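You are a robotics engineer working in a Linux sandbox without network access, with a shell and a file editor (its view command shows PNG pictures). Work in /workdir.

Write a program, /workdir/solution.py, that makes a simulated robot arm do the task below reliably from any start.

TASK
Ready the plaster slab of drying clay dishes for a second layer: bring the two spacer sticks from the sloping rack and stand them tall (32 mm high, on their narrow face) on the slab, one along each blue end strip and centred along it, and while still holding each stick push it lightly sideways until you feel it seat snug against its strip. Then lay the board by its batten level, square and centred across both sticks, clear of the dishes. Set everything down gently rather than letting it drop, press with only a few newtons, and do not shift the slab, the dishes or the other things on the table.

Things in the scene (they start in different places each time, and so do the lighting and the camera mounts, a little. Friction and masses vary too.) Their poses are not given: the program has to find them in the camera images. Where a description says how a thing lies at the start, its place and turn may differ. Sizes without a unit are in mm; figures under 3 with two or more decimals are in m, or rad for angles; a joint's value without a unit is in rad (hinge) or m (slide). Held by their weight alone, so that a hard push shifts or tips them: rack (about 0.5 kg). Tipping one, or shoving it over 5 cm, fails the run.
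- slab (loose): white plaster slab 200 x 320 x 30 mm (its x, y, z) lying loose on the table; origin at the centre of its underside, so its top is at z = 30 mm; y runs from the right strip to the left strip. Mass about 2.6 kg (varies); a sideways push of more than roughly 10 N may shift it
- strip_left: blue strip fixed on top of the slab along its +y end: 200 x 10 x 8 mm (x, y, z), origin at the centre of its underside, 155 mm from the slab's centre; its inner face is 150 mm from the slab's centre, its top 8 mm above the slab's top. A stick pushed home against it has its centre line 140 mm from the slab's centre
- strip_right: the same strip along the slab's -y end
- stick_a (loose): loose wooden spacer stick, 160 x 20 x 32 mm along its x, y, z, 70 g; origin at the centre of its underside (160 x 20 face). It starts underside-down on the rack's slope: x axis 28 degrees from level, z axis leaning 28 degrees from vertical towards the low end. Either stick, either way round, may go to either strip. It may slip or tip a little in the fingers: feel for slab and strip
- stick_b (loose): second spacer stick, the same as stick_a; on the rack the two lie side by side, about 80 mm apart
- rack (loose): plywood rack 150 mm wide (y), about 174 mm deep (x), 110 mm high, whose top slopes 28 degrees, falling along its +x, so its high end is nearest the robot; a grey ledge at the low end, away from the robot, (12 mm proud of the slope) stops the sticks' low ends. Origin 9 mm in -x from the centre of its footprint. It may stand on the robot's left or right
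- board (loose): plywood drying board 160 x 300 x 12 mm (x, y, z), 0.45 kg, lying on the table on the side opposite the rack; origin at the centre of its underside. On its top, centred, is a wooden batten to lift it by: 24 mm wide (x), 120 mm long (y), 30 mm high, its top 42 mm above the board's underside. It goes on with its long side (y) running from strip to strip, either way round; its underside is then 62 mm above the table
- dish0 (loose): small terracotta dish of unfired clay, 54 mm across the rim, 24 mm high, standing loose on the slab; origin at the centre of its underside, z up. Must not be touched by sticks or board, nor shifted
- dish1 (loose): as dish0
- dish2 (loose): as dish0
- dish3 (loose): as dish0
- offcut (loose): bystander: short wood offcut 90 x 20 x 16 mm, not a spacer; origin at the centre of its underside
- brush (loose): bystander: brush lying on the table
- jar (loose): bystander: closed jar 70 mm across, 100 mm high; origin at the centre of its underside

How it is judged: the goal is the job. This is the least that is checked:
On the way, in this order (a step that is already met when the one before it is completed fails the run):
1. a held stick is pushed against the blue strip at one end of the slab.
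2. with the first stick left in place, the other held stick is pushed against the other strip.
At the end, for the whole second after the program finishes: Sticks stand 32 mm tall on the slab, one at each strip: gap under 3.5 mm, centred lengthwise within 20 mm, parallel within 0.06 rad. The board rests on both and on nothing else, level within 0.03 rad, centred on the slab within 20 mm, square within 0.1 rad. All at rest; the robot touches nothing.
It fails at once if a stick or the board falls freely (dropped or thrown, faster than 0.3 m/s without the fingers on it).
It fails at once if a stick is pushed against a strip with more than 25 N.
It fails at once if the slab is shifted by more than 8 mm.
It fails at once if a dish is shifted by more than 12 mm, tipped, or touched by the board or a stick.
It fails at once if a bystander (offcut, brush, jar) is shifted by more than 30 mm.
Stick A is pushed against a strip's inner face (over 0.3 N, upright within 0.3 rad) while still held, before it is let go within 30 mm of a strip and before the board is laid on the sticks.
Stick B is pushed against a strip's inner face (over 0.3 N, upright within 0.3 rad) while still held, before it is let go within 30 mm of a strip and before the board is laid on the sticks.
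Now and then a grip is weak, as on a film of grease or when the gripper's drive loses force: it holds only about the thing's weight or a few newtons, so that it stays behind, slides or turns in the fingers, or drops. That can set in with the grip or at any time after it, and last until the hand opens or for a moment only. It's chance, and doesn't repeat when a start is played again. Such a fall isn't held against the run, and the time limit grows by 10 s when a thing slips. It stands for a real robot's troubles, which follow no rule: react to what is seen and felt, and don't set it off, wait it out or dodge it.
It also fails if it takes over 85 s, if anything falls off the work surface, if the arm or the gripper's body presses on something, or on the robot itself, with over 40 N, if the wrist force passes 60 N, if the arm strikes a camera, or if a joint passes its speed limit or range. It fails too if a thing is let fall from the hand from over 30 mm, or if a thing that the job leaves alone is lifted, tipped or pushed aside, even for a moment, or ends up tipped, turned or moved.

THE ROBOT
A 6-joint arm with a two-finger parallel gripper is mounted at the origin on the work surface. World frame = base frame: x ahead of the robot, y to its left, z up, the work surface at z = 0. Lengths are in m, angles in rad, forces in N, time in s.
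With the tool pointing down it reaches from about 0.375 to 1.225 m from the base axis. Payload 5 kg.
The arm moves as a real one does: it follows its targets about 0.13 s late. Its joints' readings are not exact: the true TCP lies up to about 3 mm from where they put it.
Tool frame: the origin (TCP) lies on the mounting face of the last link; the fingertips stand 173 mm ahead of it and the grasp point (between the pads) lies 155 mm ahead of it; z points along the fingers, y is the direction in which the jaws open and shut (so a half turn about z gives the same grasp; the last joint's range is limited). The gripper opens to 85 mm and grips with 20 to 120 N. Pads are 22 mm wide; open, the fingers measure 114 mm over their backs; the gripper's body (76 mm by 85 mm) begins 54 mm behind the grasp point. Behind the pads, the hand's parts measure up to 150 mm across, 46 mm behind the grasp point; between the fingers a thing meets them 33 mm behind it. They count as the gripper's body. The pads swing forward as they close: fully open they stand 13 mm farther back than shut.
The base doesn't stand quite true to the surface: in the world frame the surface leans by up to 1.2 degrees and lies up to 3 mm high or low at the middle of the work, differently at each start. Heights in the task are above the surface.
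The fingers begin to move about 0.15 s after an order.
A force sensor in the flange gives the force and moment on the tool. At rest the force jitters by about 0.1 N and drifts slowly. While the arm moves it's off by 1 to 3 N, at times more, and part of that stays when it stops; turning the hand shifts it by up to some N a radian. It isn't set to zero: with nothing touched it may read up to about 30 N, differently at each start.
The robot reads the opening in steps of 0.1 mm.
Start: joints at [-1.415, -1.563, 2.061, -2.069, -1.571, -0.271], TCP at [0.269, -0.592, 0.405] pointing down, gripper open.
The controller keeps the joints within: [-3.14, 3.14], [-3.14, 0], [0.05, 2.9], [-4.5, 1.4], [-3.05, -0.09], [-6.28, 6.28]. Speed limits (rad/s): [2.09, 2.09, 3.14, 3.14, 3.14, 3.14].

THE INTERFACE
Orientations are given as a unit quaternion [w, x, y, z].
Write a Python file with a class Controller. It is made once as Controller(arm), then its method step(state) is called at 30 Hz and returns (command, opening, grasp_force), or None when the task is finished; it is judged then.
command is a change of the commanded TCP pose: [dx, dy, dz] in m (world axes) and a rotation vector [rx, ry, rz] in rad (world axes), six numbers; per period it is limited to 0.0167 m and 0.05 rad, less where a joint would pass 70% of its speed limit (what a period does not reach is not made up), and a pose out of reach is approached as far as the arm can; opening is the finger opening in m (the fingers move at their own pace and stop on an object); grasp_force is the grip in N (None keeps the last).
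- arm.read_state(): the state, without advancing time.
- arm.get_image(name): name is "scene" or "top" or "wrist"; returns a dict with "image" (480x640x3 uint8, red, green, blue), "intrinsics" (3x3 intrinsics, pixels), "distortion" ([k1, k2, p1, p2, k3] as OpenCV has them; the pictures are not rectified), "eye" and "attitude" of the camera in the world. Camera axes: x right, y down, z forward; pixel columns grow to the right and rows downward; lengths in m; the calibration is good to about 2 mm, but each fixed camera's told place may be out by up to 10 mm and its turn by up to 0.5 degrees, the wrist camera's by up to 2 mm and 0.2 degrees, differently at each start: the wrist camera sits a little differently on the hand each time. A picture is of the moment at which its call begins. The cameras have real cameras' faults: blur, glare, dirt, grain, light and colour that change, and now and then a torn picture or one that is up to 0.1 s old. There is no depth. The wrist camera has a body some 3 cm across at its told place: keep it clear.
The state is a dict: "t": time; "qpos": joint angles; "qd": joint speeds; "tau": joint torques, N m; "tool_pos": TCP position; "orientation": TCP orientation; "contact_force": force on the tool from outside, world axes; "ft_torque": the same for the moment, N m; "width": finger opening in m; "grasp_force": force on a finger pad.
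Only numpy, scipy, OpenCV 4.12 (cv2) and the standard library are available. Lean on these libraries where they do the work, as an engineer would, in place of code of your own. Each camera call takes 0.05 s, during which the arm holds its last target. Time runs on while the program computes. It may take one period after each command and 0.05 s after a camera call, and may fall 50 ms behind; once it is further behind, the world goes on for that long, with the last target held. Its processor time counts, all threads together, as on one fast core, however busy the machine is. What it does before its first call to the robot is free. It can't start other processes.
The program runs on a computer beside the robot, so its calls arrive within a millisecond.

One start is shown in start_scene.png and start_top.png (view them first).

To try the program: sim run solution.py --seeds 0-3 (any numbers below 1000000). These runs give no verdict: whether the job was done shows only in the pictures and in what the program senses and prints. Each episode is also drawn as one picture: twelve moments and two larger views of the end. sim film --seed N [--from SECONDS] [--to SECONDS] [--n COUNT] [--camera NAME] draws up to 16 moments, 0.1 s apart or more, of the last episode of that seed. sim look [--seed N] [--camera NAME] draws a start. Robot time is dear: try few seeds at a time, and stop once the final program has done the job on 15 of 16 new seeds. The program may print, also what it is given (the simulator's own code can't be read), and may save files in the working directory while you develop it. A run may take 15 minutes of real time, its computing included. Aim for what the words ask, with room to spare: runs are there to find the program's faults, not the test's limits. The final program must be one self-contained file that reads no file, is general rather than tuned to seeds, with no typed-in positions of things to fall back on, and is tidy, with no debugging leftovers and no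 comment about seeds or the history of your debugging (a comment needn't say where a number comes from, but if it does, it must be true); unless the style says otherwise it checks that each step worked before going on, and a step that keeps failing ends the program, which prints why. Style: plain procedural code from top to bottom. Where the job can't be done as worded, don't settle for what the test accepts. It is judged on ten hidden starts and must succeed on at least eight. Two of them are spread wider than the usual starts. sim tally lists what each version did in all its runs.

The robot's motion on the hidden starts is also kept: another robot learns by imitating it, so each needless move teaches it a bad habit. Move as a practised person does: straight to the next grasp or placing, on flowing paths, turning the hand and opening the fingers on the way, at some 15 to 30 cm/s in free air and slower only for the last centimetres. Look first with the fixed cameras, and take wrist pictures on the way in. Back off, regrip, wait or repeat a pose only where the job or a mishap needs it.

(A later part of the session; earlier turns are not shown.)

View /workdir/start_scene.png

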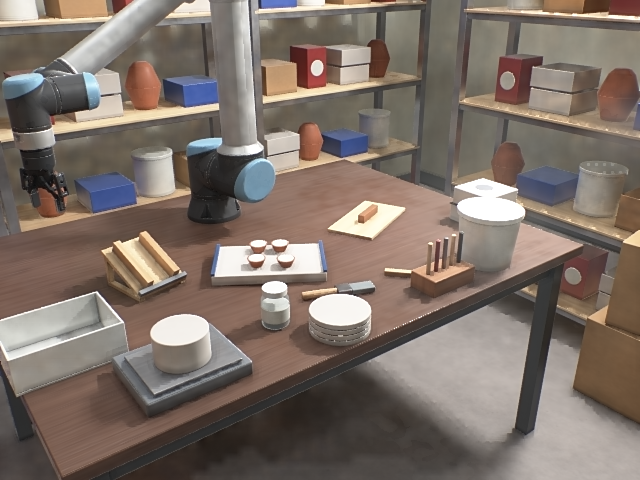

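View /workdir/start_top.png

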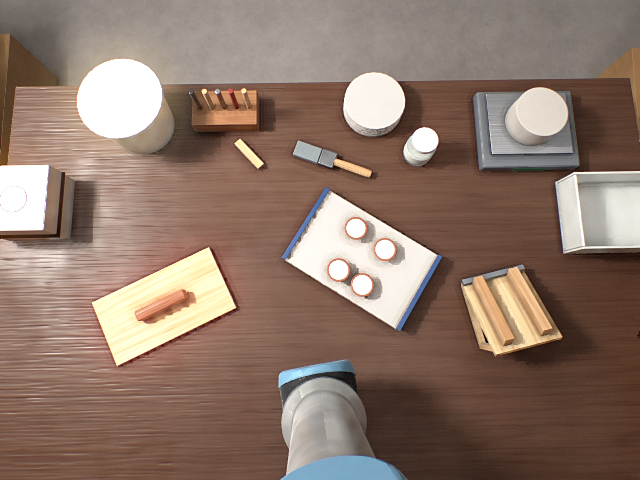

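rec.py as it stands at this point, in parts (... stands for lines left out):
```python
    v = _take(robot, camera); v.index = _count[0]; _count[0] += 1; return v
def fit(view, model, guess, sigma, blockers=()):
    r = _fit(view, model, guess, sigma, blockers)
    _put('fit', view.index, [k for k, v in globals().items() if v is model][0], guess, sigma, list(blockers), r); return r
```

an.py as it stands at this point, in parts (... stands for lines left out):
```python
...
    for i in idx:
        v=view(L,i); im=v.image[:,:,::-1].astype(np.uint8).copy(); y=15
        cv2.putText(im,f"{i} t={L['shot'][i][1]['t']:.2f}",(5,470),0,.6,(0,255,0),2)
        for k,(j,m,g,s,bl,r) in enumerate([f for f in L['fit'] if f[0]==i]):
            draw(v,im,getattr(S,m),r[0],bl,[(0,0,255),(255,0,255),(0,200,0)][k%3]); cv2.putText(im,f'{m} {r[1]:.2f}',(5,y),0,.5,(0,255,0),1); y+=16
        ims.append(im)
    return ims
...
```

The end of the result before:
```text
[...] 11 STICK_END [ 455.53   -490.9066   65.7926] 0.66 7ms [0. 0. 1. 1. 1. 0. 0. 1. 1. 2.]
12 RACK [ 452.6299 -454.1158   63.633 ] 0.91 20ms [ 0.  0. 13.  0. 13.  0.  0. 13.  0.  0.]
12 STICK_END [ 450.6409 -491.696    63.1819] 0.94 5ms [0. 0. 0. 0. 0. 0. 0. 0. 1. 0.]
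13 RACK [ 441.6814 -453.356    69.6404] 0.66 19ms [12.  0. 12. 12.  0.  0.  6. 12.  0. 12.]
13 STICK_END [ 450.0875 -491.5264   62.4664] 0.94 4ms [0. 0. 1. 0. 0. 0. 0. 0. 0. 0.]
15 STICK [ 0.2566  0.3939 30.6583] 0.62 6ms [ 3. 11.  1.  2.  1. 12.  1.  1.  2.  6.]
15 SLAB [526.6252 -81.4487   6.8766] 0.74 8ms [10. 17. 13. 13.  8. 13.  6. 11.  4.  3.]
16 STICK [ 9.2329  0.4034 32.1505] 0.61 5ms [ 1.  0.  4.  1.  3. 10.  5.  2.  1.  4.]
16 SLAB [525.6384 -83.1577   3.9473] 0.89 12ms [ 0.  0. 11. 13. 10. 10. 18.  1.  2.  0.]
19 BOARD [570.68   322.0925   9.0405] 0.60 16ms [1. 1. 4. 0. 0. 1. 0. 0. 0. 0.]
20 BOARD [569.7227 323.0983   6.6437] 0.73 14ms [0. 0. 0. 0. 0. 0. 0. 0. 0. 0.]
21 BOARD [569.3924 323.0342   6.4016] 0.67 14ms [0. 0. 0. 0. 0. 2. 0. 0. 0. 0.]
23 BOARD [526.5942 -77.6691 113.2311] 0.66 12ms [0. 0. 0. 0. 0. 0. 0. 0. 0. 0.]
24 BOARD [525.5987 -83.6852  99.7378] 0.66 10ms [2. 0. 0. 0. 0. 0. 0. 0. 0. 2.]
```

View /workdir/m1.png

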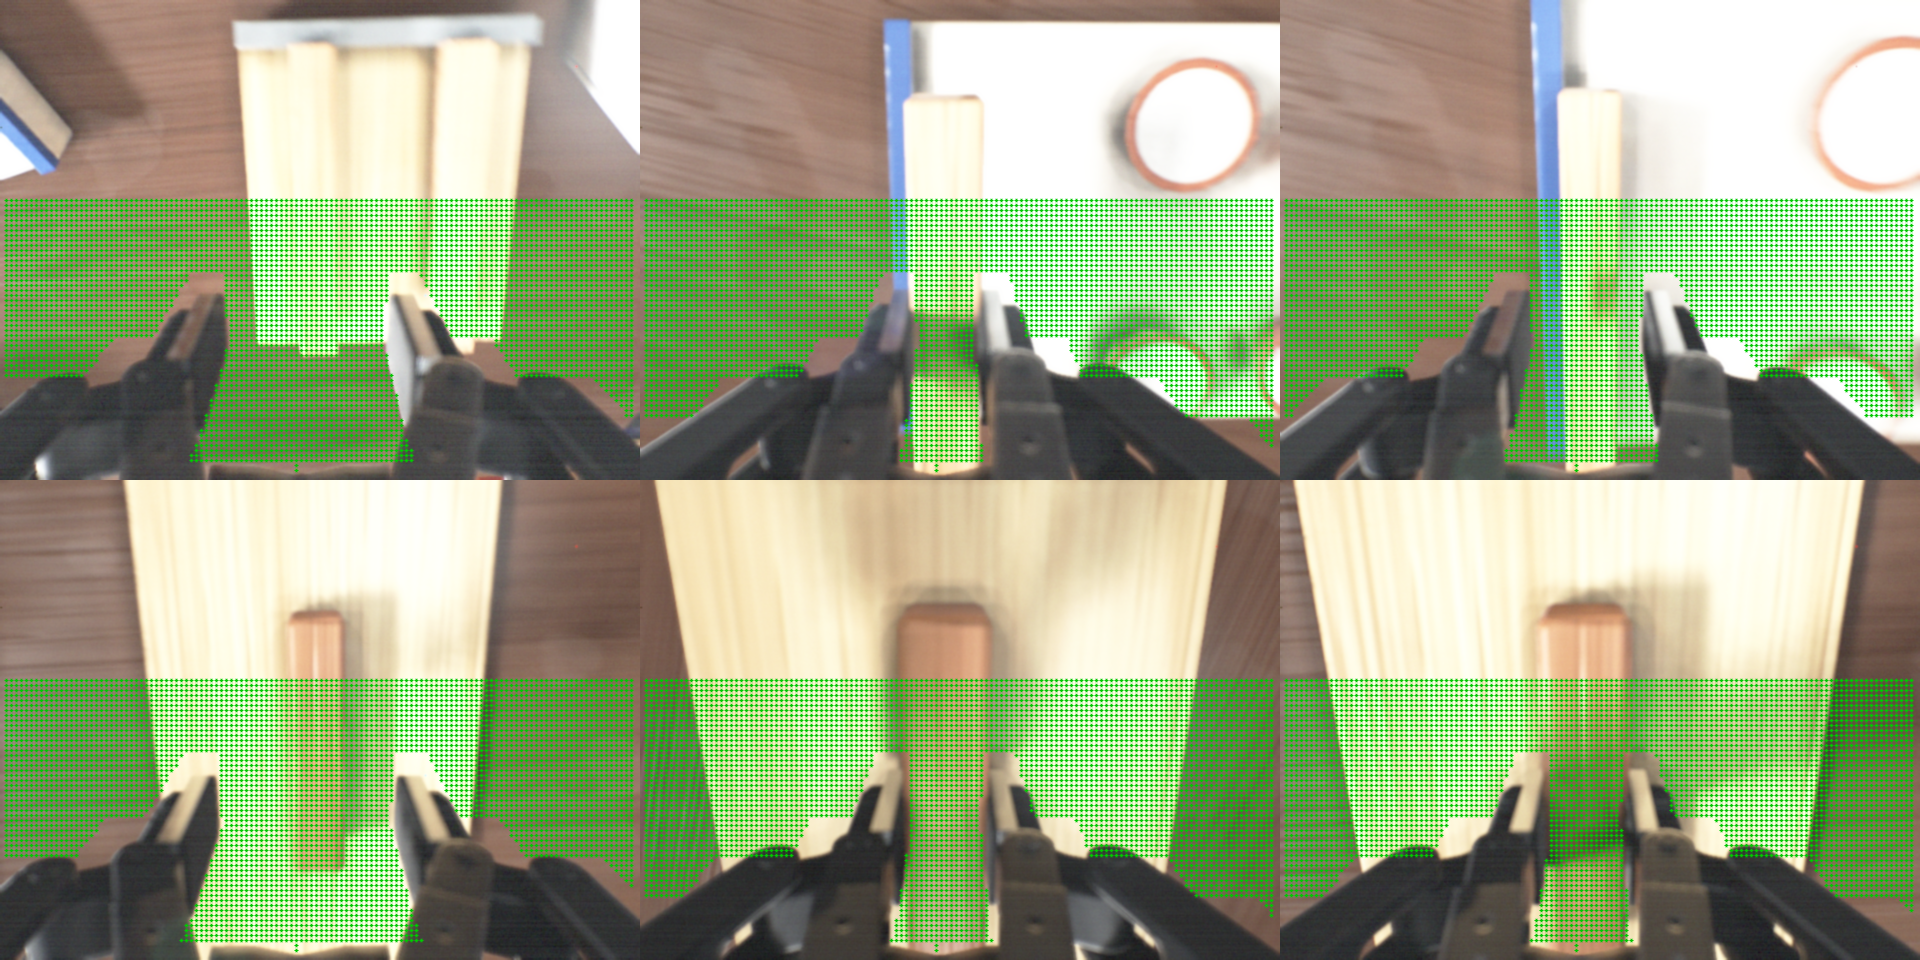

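```bash
cd /workdir; python3 - <<'E'
s=open('solution.py').read()
s=s.replace('''    slope = norm(gaussian_filter1d(colours, 1.0, axis=1, order=1, mode="nearest"), axis=2)
''','''    scale = max(1.0, 0.5 * np.percentile(norm(tangent, axis=1), 80))   # half a mm: smooths wood grain
    slope = scale * norm(gaussian_filter1d(colours, scale, axis=1, order=1, mode="nearest"), axis=2)
''')
s=s.replace('''class Failure(Exception):
    """A step that cannot be completed; it ends the program."""
''','''class Failure(Exception):
    """A step that cannot be completed; it ends the program."""


class Mishap(Exception):
    """A step that went wrong and is worth another try."""
''')
a=s.index('# ---------------------------------------------------------------- moving'); b=s.index('class Controller')
s=s[:a]+'''# ---------------------------------------------------------------- moving
# The commanded pose is a sum of overlapping smooth strokes, so corners are rounded and
# a correction from the camera blends into the motion that is under way.

FAST, LIFT, APPROACH, CLOSE = 0.27, 0.2, 0.13, 0.06   # m/s
TURN_RATE = 0.9                                       # rad/s


def make_robot(arm, state):
    hand = quat_frame(state["tool_pos"], state["orientation"]) @ TOOL_TO_HAND
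    return SimpleNamespace(arm=arm, state=state, wrenches=[], clock=0.0,
                           strokes=[], origin=hand, goal=hand, sent=hand, velocity=np.zeros(6),
                           opening=state["width"], grip=STICK_GRIP, held=None)


def hand_pose(robot):
    return quat_frame(robot.state["tool_pos"], robot.state["orientation"]) @ TOOL_TO_HAND


def progress(time, cruise, ramp):
    """Share of a stroke done: constant speed between smooth ramps."""
    def run_up(t):
        u = min(max(t / ramp, 0), 1)
        return ramp * (u ** 3 - u ** 4 / 2) + max(t - ramp, 0)
    return (run_up(time) - run_up(time - cruise)) / cruise


def stroke(robot, goal, speed, ramp=0.45, turn_after=0.0):
    """Begin a stroke from the present goal to a new one; returns the time at which it brakes."""
    change = difference(robot.goal, goal)
    cruise = max(norm(change[:3]) / speed, norm(change[3:]) / TURN_RATE / (1 - turn_after), 0.1)
    wait = turn_after * cruise
    robot.strokes += [(robot.clock, cruise, ramp, change * (1, 1, 1, 0, 0, 0)),
                      (robot.clock + wait, cruise - wait, ramp, change * (0, 0, 0, 1, 1, 1))]
    robot.goal = goal
    return robot.clock + cruise


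def at_rest_by(robot):
    return max([start + cruise + ramp for start, cruise, ramp, _ in robot.strokes], default=robot.clock)


def hold_at(robot, pose):
    robot.strokes, robot.origin, robot.goal = [], pose, pose


def brake(robot, ramp=0.3):
    """Replace all strokes by a smooth stop."""
    change = robot.velocity * ramp
    robot.origin, robot.goal = moved(robot.sent, -change / 2), moved(robot.sent, change / 2)
    robot.strokes = [(robot.clock - ramp, ramp, ramp, change)]


def tick(robot):
    """Send one period's command and read the state that follows."""
    robot.clock += DT
    while robot.strokes and sum(robot.strokes[0][:3]) <= robot.clock:
        robot.origin = moved(robot.origin, robot.strokes.pop(0)[3])
    target = robot.origin
    for start, cruise, ramp, change in robot.strokes:
        target = moved(target, change * progress(robot.clock - start, cruise, ramp))
    tool = robot.sent @ inv(TOOL_TO_HAND)
    command = difference(tool, target @ inv(TOOL_TO_HAND))
    command /= max(1, norm(command[:3]) / 0.0165, norm(command[3:]) / 0.049)
    sent = moved(tool, command) @ TOOL_TO_HAND
    robot.velocity, robot.sent = difference(robot.sent, sent) / DT, sent
    robot.state = yield command, robot.opening, robot.grip
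    robot.wrenches.append(np.r_[robot.state["contact_force"], robot.state["ft_torque"]])
    if robot.held is not None and robot.state["width"] < 0.012:
        robot.held = None
        brake(robot)
        raise Mishap("it slipped out of the fingers")


def run_until(robot, time):
    while robot.clock < time - DT / 2:
        yield from tick(robot)


def rise(robot, height):
    """Go straight up; returns in time for the next stroke to round the corner."""
    yield from run_until(robot, stroke(robot, raised(robot.goal, height), LIFT) + 0.05)


def come_in(robot, goal):
    """The last centimetres.  On touching something early, step off it and return False."""
    inward = robot.goal[:3, 2]
    stroke(robot, goal, CLOSE)
    end = at_rest_by(robot)
    while robot.clock < end - DT / 2:
        yield from tick(robot)
        if (np.median(robot.wrenches[-12:-2], axis=0) - robot.wrenches[-1])[:3] @ inward > 4.5:
            hold_at(robot, moved(hand_pose(robot), np.r_[-0.004 * inward, 0, 0, 0]))
            yield from run_until(robot, robot.clock + 0.3)
            return False
    return True


def approach(robot, goal, back, look, turn_after=0.0):
    """Travel to goal + back, and come in from there to within 3 cm of the goal, looking on the way.

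    look() takes a wrist picture and returns the goal as it is seen there, or None.
    The goal is returned once two pictures agree on it.
    """
    back = np.r_[back, 0, 0, 0]
    corner = stroke(robot, moved(goal, back), FAST, turn_after=turn_after)
    yield from run_until(robot, corner)
    gate = stroke(robot, moved(goal, back * 0.03 / norm(back)), APPROACH)
    yield from run_until(robot, min(corner + 0.36, gate - 0.2))
    sightings = []
    for _ in range(6):
        seen = look()
        if seen is not None:
            stroke(robot, seen @ inv(goal) @ robot.goal, FAST, ramp=0.35)
            goal = seen
            if any(norm(difference(seen, other) * (1, 1, 1, 0.1, 0.1, 0.1)) < 0.003 for other in sightings):
                yield from run_until(robot, gate)
                return goal
            sightings.append(seen)
        yield from run_until(robot, robot.clock + 0.16)
    raise Mishap("the wrist camera gave no steady view")


def grasp(robot, goal, look, opening, grip):
    """Bring the open fingers to the goal and close them; returns the width of what they hold."""
    robot.opening, robot.grip = opening, grip
    goal = yield from approach(robot, goal, -0.125 * goal[:3, 2], look)
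    if not (yield from come_in(robot, goal)):
        raise Mishap("the fingers ran into something")
    robot.opening = 0.0
    widths = []
    while len(widths) < 9 or widths[-3] - widths[-1] > 5e-4:
        yield from tick(robot)
        widths.append(robot.state["width"])
    if widths[-1] < 0.012:
        raise Mishap("the fingers closed on nothing")
    return widths[-1]


def let_go(robot):
    width = robot.state["width"]
    robot.opening, robot.held = width + 0.015, None
    for _ in range(45):
        yield from tick(robot)
        if robot.state["width"] > width + 0.002:
            return
    raise Failure("the fingers do not open")


# ---------------------------------------------------------------- feeling
# Landing flat is very stiff, whereas the fingers give when one end lands alone.  So a
# thing comes down slightly tilted, and each end finds its support in turn.

LAG = 0.15   # s from a command to the reading that shows it


def felt(robot, reach, zero):
    """Upward and sideways (+y) force at the two ends of the held thing, and the moment about its length."""
    wrench = robot.wrenches[-1] - zero
    pose = hand_pose(robot) @ robot.held
    force = wrench[:3] @ pose[:3, :3]
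    moment = (wrench[3:] - np.cross(pose[:3, 3] - robot.state["tool_pos"], wrench[:3])) @ pose[:3, :3]
    ends = np.array([1, -1]) / (2 * reach)
    return force[2] / 2 - moment[1] * ends, force[1] / 2 + moment[2] * ends, moment[0]


def nudge(robot, reach, down, sideways=(0, 0), roll=0.0):
    """For one period, move the two ends of the held thing at the given speeds."""
    turn = (roll, (down[0] - down[1]) / (2 * reach), (sideways[0] - sideways[1]) / (2 * reach))
    step = frame((0, DT * np.mean(sideways), -DT * np.mean(down)), DT * np.array(turn))
    hold_at(robot, robot.goal @ robot.held @ step @ inv(robot.held))
    yield from tick(robot)


def keep_pressing(force, wanted):
    """Speed at which to move in, so that the force comes to the wanted one."""
    return np.clip(0.0005 * (wanted - force), -0.005, 0.0012)


def touch_down(robot, reach):
    """Lower the held thing until each end has touched; returns the sensor's reading in free air."""
    creep = 0.007
    for _ in range(7):
        yield from nudge(robot, reach, (creep, creep))
    zero = np.median(robot.wrenches[-5:], axis=0)
    touched = np.array([False, False])
    for _ in range(int(5 / DT)):
        up = felt(robot, reach, zero)[0]
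        touching = ~touched & (up > max(0.7, 0.25 * up.sum())) & (up.sum() > 0.9)
        down = np.where(touched, keep_pressing(up, 0.3).clip(max=0), creep)
        down[touching] = -creep * LAG / DT
        yield from nudge(robot, reach, down)
        touched |= touching
        if touched.all():
            return zero
        if touched.any():
            creep = 0.005
    raise Mishap("nothing was felt under it")


def seat_stick(robot, zero, side):
    """Slide the held stick over the slab, along its own +y or -y, until it lies against the strip."""
    reach, creep = 0.08, 0.003
    for _ in range(int(4 / DT)):
        up, across, _ = felt(robot, reach, zero)
        if -side * across.sum() > 1.6 + 0.7 * max(up.sum(), 0):
            break
        yield from nudge(robot, reach, keep_pressing(up, 0.5), (side * creep, side * creep))
    else:
        raise Mishap("the strip was not felt")
    yield from nudge(robot, reach, (0, 0), np.full(2, -side * creep * 0.7 * LAG / DT))
    snug = 0
    for _ in range(int(2 / DT)):
        up, across, _ = felt(robot, reach, zero)
        push = -side * across
        snug += push.min() > 0.8 and push.sum() > 2.5
        if snug == 7:
            return
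        yield from nudge(robot, reach, keep_pressing(up, 0.5), 2 * side * keep_pressing(push, 1.8))
    raise Mishap("the stick did not seat")


def rest_board(robot, zero):
    """Hand the board's weight over to the sticks."""
    for _ in range(int(4 / DT)):
        up, _, roll = felt(robot, SEAT_Y, zero)
        if up.min() > 1.5 and up.sum() > 4.5 and abs(roll) < 0.25:
            return
        yield from nudge(robot, SEAT_Y, keep_pressing(up, 3.2), roll=np.clip(0.2 * roll, -0.03, 0.03))
    raise Mishap("the board did not settle on both sticks")


# ---------------------------------------------------------------- looking from the wrist

ROUGH = (0.009, 0.009, 0.006, 0.008, 0.008, 0.025)


def see_stick_on_rack(robot, world, stick):
    view = take_picture(robot, "wrist")
    sticks = [STICK.boxes + np.array([0, other.slot, 0])[:, None] for other in world.sticks if other.slot is not None]
    loaded = SimpleNamespace(boxes=np.concatenate([RACK.boxes, *sticks]), points=RACK.points, along=RACK.along)
    rack, quality = fit(view, loaded, world.rack, ROUGH)
    if quality < 0.5:
        return None
    world.rack = rack
    end, quality = fit(view, STICK_END, rack @ frame((0, stick.slot, 0)), (0.001, 0.004, 3e-4, 1e-3, 1e-3, 1e-3))
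    if quality > 0.7:
        stick.slot = apply(inv(rack), end[:3, 3])[1]
    stick.pose = rack @ frame((0, stick.slot, 0))
    return stick.pose @ STICK_GRASP


def see_in_hand(robot, view, model):
    """Update the held thing's pose in the hand if the picture shows that it has slipped."""
    expected = view.hand @ robot.held
    _, still = fit(view, model, expected, (0.002, 0.001, 0.001, 0.003, 0.005, 0.004))
    pose, quality = fit(view, model, expected, (0.006, 0.001, 0.005, 0.003, 0.08, 0.004))
    if quality < 0.45:
        for pitch in (-0.6, -0.3, 0.3, 0.6):
            turned = view.hand @ frame(turn=(0, pitch, 0)) @ robot.held
            pose, quality = max((pose, quality), fit(view, model, turned, (0.005, 0.001, 0.004, 0.003, 0.08, 0.004)),
                                key=lambda result: result[1])
    if quality > max(0.5, still + 0.2):
        robot.held = inv(view.hand) @ pose


def see_seat(robot, world, seat):
    view = take_picture(robot, "wrist")
    see_in_hand(robot, view, STICK)
    padded = STICK.boxes + (-0.002, 0.002)
    slab, quality = fit(view, SLAB, world.slab, ROUGH, [(padded, view.hand @ robot.held)])
    if quality < 0.5:
        return None
    world.slab = slab
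    return slab @ seat @ inv(robot.held)


def see_board(robot, world):
    board, quality = fit(take_picture(robot, "wrist"), BOARD, world.board, ROUGH)
    if quality < 0.4:
        return None
    world.board = board
    return board @ BOARD_GRASP


def see_held_board(robot, above):
    see_in_hand(robot, take_picture(robot, "wrist"), BOARD)
    return above @ inv(robot.held)


# ---------------------------------------------------------------- the job

def place_stick(robot, world, stick, side):
    yield from grasp(robot, stick.pose @ STICK_GRASP, lambda: see_stick_on_rack(robot, world, stick), 0.05, STICK_GRIP)
    robot.held, stick.slot = inv(STICK_GRASP), None
    yield from rise(robot, 0.075)

    seat = frame((0, side * (SEAT_Y - 0.004), SLAB_TOP + 0.0075), (0, 0.03, 0))
    back = world.slab[:3, :3] @ (0.008, -side * 0.022, 0.115)
    goal = yield from approach(robot, world.slab @ seat @ inv(robot.held), back, lambda: see_seat(robot, world, seat))
    yield from come_in(robot, goal)
    zero = yield from touch_down(robot, 0.08)
    yield from seat_stick(robot, zero, side)
    stick.pose = hand_pose(robot) @ robot.held
    print("seated", robot.state["t"], apply(inv(world.slab), stick.pose[:3, 3]).round(4), difference(world.slab, stick.pose)[3:].round(3))
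    yield from let_go(robot)
    yield from rise(robot, 0.085)
    view = take_picture(robot, "wrist")
    fit(view, STICK, stick.pose, (0.004, 0.003, 0.006, 0.005, 0.005, 0.01))


def lay_board(robot, world):
    ends = np.array([stick.pose[:3, 3] for stick in world.sticks])
    span = ends[0] - ends[1]
    rest = (frame(ends.mean(0) + (0, 0, STICK_HEIGHT), (0, 0, np.arctan2(span[1], span[0])))
            @ frame(turn=(0, -np.arcsin(span[2] / norm(span)), 0)))
    world.board, rest = min(
        itertools.product((world.board, world.board @ HALF_TURN), (rest, rest @ HALF_TURN)),
        key=lambda pair: norm(difference(robot.goal, pair[0] @ BOARD_GRASP)[3:]) + 1.5 * norm(difference(*pair)[3:]))
    yield from grasp(robot, world.board @ BOARD_GRASP, lambda: see_board(robot, world), 0.054, BOARD_GRIP)
    robot.held = inv(BOARD_GRASP)
    yield from rise(robot, 0.12)

    above = rest @ frame((0, 0, 0.009), (0, 0.02, 0))
    goal = yield from approach(robot, above @ inv(robot.held), (0, 0, 0.055), lambda: see_held_board(robot, above), 0.2)
    yield from come_in(robot, goal)
    zero = yield from touch_down(robot, SEAT_Y)
    yield from rest_board(robot, zero)
    world.board = hand_pose(robot) @ robot.held
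    print("rests", robot.state["t"], difference(rest, world.board).round(4))
    yield from let_go(robot)
    yield from rise(robot, 0.085)
    yield from run_until(robot, at_rest_by(robot))
    fit(take_picture(robot, "wrist"), BOARD, world.board, ROUGH)


def job(robot):
    slab, board, rack = survey(robot)
    nearer = np.sign(apply(inv(rack), slab[:3, 3])[1])
    sticks = [SimpleNamespace(slot=y, pose=rack @ frame((0, y, 0))) for y in (0.04 * nearer, -0.04 * nearer)]
    world = SimpleNamespace(slab=slab, board=board, rack=rack, sticks=sticks)
    rack_side = np.sign(apply(inv(slab), rack[:3, 3])[1])
    try:
        for stick, side in zip(sticks, (rack_side, -rack_side)):
            yield from place_stick(robot, world, stick, side)
        yield from lay_board(robot, world)
    except Mishap as mishap:
        print(robot.state["t"], mishap)
        yield from run_until(robot, robot.clock + 0.6)
        take_picture(robot, "wrist")


'''+s[b:]
s=s.replace("# fingertips 6 mm above the board\n","# fingertips 6 mm above the board\nSTICK_GRIP, BOARD_GRIP = 30.0, 55.0         # N\n")
open('solution.py','w').write(s)
r=open('rec.py').read()
r=r.replace("[k for k, v in globals().items() if v is model][0], guess","([k for k, v in globals().items() if v is model] + ['RACK'])[0], model, guess")
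open('rec.py','w').write(r)
a=open('an.py').read()
a=a.replace("(j,m,g,s,bl,r)","(j,m,M,g,s,bl,r)").replace("getattr(S,m)","M")
a+='''
def fits(L):
    for j,m,M,g,s,bl,r in L['fit']:
        st=L['shot'][j][1]; d=S.difference(np.eye(4),np.linalg.inv(g)@r[0])
        print(j,f"{st['t']:.2f} {m:9s} q={r[1]:.2f}",'pos',(r[0][:3,3]*1000).round(1),'d',(d[:3]*1000).round(1),d[3:].round(3))
'''
open('an.py','w').write(a)
E
./dev.sh 0; python3 -c "
from an import *
L=load(); fits(L); tile(pics(L,range(2,len(L['shot']))),'m2.png',4,.75); forces(L,6,14); forces(L,L['step'][-1][0]['t']-9,99,'m3.png')"
```

View /workdir/m2.png

View /workdir/m1.png

```text
seed 0: ran (34.17 s, 0.52 s of it while the program computed)
  peaks (forces smoothed over 0.04 s; joint_speed as a share of its limit): {'wrist_N': 9.79, 'joint_speed': 0.25}
  printed:
    log /workdir/logs/run_1799215309.5890.pkl
    seated 10.2167 [-0.0002 -0.1402  0.0307] [-0.007  0.027 -0.   ]
    seated 20.6833 [-1.000e-04  1.397e-01  3.420e-02] [-0.007  0.025  0.   ]
    rests 31.75 [-0.0004  0.0004 -0.0037  0.0124  0.0237  0.0002]
seed 0 drawn, picture: /workdir/pics/film_29_0.png
1 run
2 2.28 RACK      q=0.81 pos [ 453.4 -453.4   64.3] d [ 1.7 -3.  -1.9] [ 0.003 -0.001 -0.001]
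2 2.28 STICK_END q=0.89 pos [ 456.1 -417.    64.3] d [ 0.1 -3.5  0. ] [0. 0. 0.]
3 2.50 RACK      q=0.95 pos [ 451.8 -453.6   62.6] d [-0.6 -0.4 -2.2] [ 0.006  0.007 -0.003]
3 2.50 STICK_END q=0.88 pos [ 454.6 -416.8   62.9] d [-0.1  0.5  0. ] [-0.  0. -0.]
4 5.88 STICK     q=0.58 pos [ 567.2 -200.2  143.8] d [ 2.5 -0.3  0.1] [ 0.     0.001 -0.   ]
4 5.88 STICK     q=0.66 pos [ 565.1 -201.   140.7] d [ 0.4 -0.6 -3.2] [ 0.     0.092 -0.004]
4 5.88 SLAB      q=0.82 pos [527.1 -83.1   6.2] d [-5.   0.2  6.2] [-0.002  0.001  0.001]
5 6.10 STICK     q=0.69 pos [ 572.3 -195.1  127.3] d [ 3.9 -0.3  0.1] [0.    0.001 0.001]
5 6.10 STICK     q=0.69 pos [ 570.5 -195.8  123.9] d [ 2.1 -0.5 -3.4] [ 0.     0.087 -0.002]
5 6.10 SLAB      q=0.81 pos [526.  -83.1   3.5] d [-1.   0.3 -2.6] [-0.001  0.    -0.004]
6 10.88 STICK     q=0.59 pos [ 559.4 -220.7   20.5] d [ -2.3  -1.4 -14.2] [ 0.    -0.     0.002]
7 12.33 RACK      q=0.79 pos [ 454.6 -454.7   69.3] d [-0.7 -0.9  7.2] [-0.001 -0.002 -0.003]
7 12.33 STICK_END q=0.20 pos [ 451.4 -491.9   69.3] d [-0.2  2.7  0. ] [-0.  0. -0.]
8 12.55 RACK      q=0.93 pos [ 452.  -454.2   63.2] d [ 0.6  0.3 -6.6] [ 0.005 -0.003  0.002]
8 12.55 STICK_END q=0.94 pos [ 449.8 -491.4   62.4] d [ 0.8  2.8 -0. ] [-0. -0. -0.]
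9 12.77 RACK      q=0.95 pos [ 452.  -454.2   62.9] d [ 0.1 -0.  -0.3] [0.002 0.002 0.   ]
9 12.77 STICK_END q=0.94 pos [ 449.4 -491.2   62.2] d [ 0.4  0.2 -0. ] [-0.  0. -0.]
10 17.02 STICK     q=0.62 pos [503.3  19.1 146.6] d [ 0.5 -0.4 -0.6] [ 0.     0.002 -0.001]
10 17.02 STICK     q=0.73 pos [501.8  18.7 146. ] d [-1.  -0.4 -1.3] [ 0.     0.055 -0.001]
10 17.02 SLAB      q=0.62 pos [525.8 -82.3   3.1] d [-0.   0.8 -0.4] [ 0.006 -0.001  0.001]
11 17.23 STICK     q=0.82 pos [502.3  33.  130.5] d [ 0.4 -0.3  0.2] [ 0.    -0.     0.001]
11 17.23 STICK     q=0.85 pos [508.1  34.5 130.5] d [ 6.4 -0.3  0.5] [ 0.    -0.001  0.001]
11 17.23 SLAB      q=0.79 pos [525.4 -83.3   1.4] d [-0.7 -0.9 -1.7] [ 0.003 -0.004 -0.001]
12 21.35 STICK     q=0.84 pos [489.6  51.2  34.9] d [ 0.1 -0.3 -1.5] [ 0.    -0.001  0.001]
13 22.83 BOARD     q=0.59 pos [570.5 322.2  10.1] d [-9.2 -4.3 10.1] [-0.003  0.012  0.023]
14 23.05 BOARD     q=0.76 pos [569.8 323.    6.5] d [-0.8  0.8 -3.6] [-0.018  0.003 -0.008]
15 23.27 BOARD     q=0.75 pos [569.5 323.    6.2] d [-0.2 -0.  -0.3] [-0.002  0.     0.001]
16 27.15 BOARD     q=0.62 pos [535.9  -4.9 129.7] d [ 1.6  1.5 -0.3] [-0.004 -0.008 -0.002]
16 27.15 BOARD     q=0.65 pos [536.1  -5.2 129.5] d [ 2.   1.4 -0.6] [-0.003 -0.016 -0.003]
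17 27.37 BOARD     q=0.66 pos [531.6 -44.5 129.9] d [ 1.7  1.4 -0.4] [-0.003 -0.008 -0.002]
17 27.37 BOARD     q=0.69 pos [531.7 -44.7 129.6] d [ 2.   1.4 -0.6] [-0.002 -0.015 -0.002]
18 32.82 BOARD     q=0.72 pos [523.5 -79.6  66.9] d [-4.  -0.8  2.9] [-0.009 -0.011 -0.001]
```

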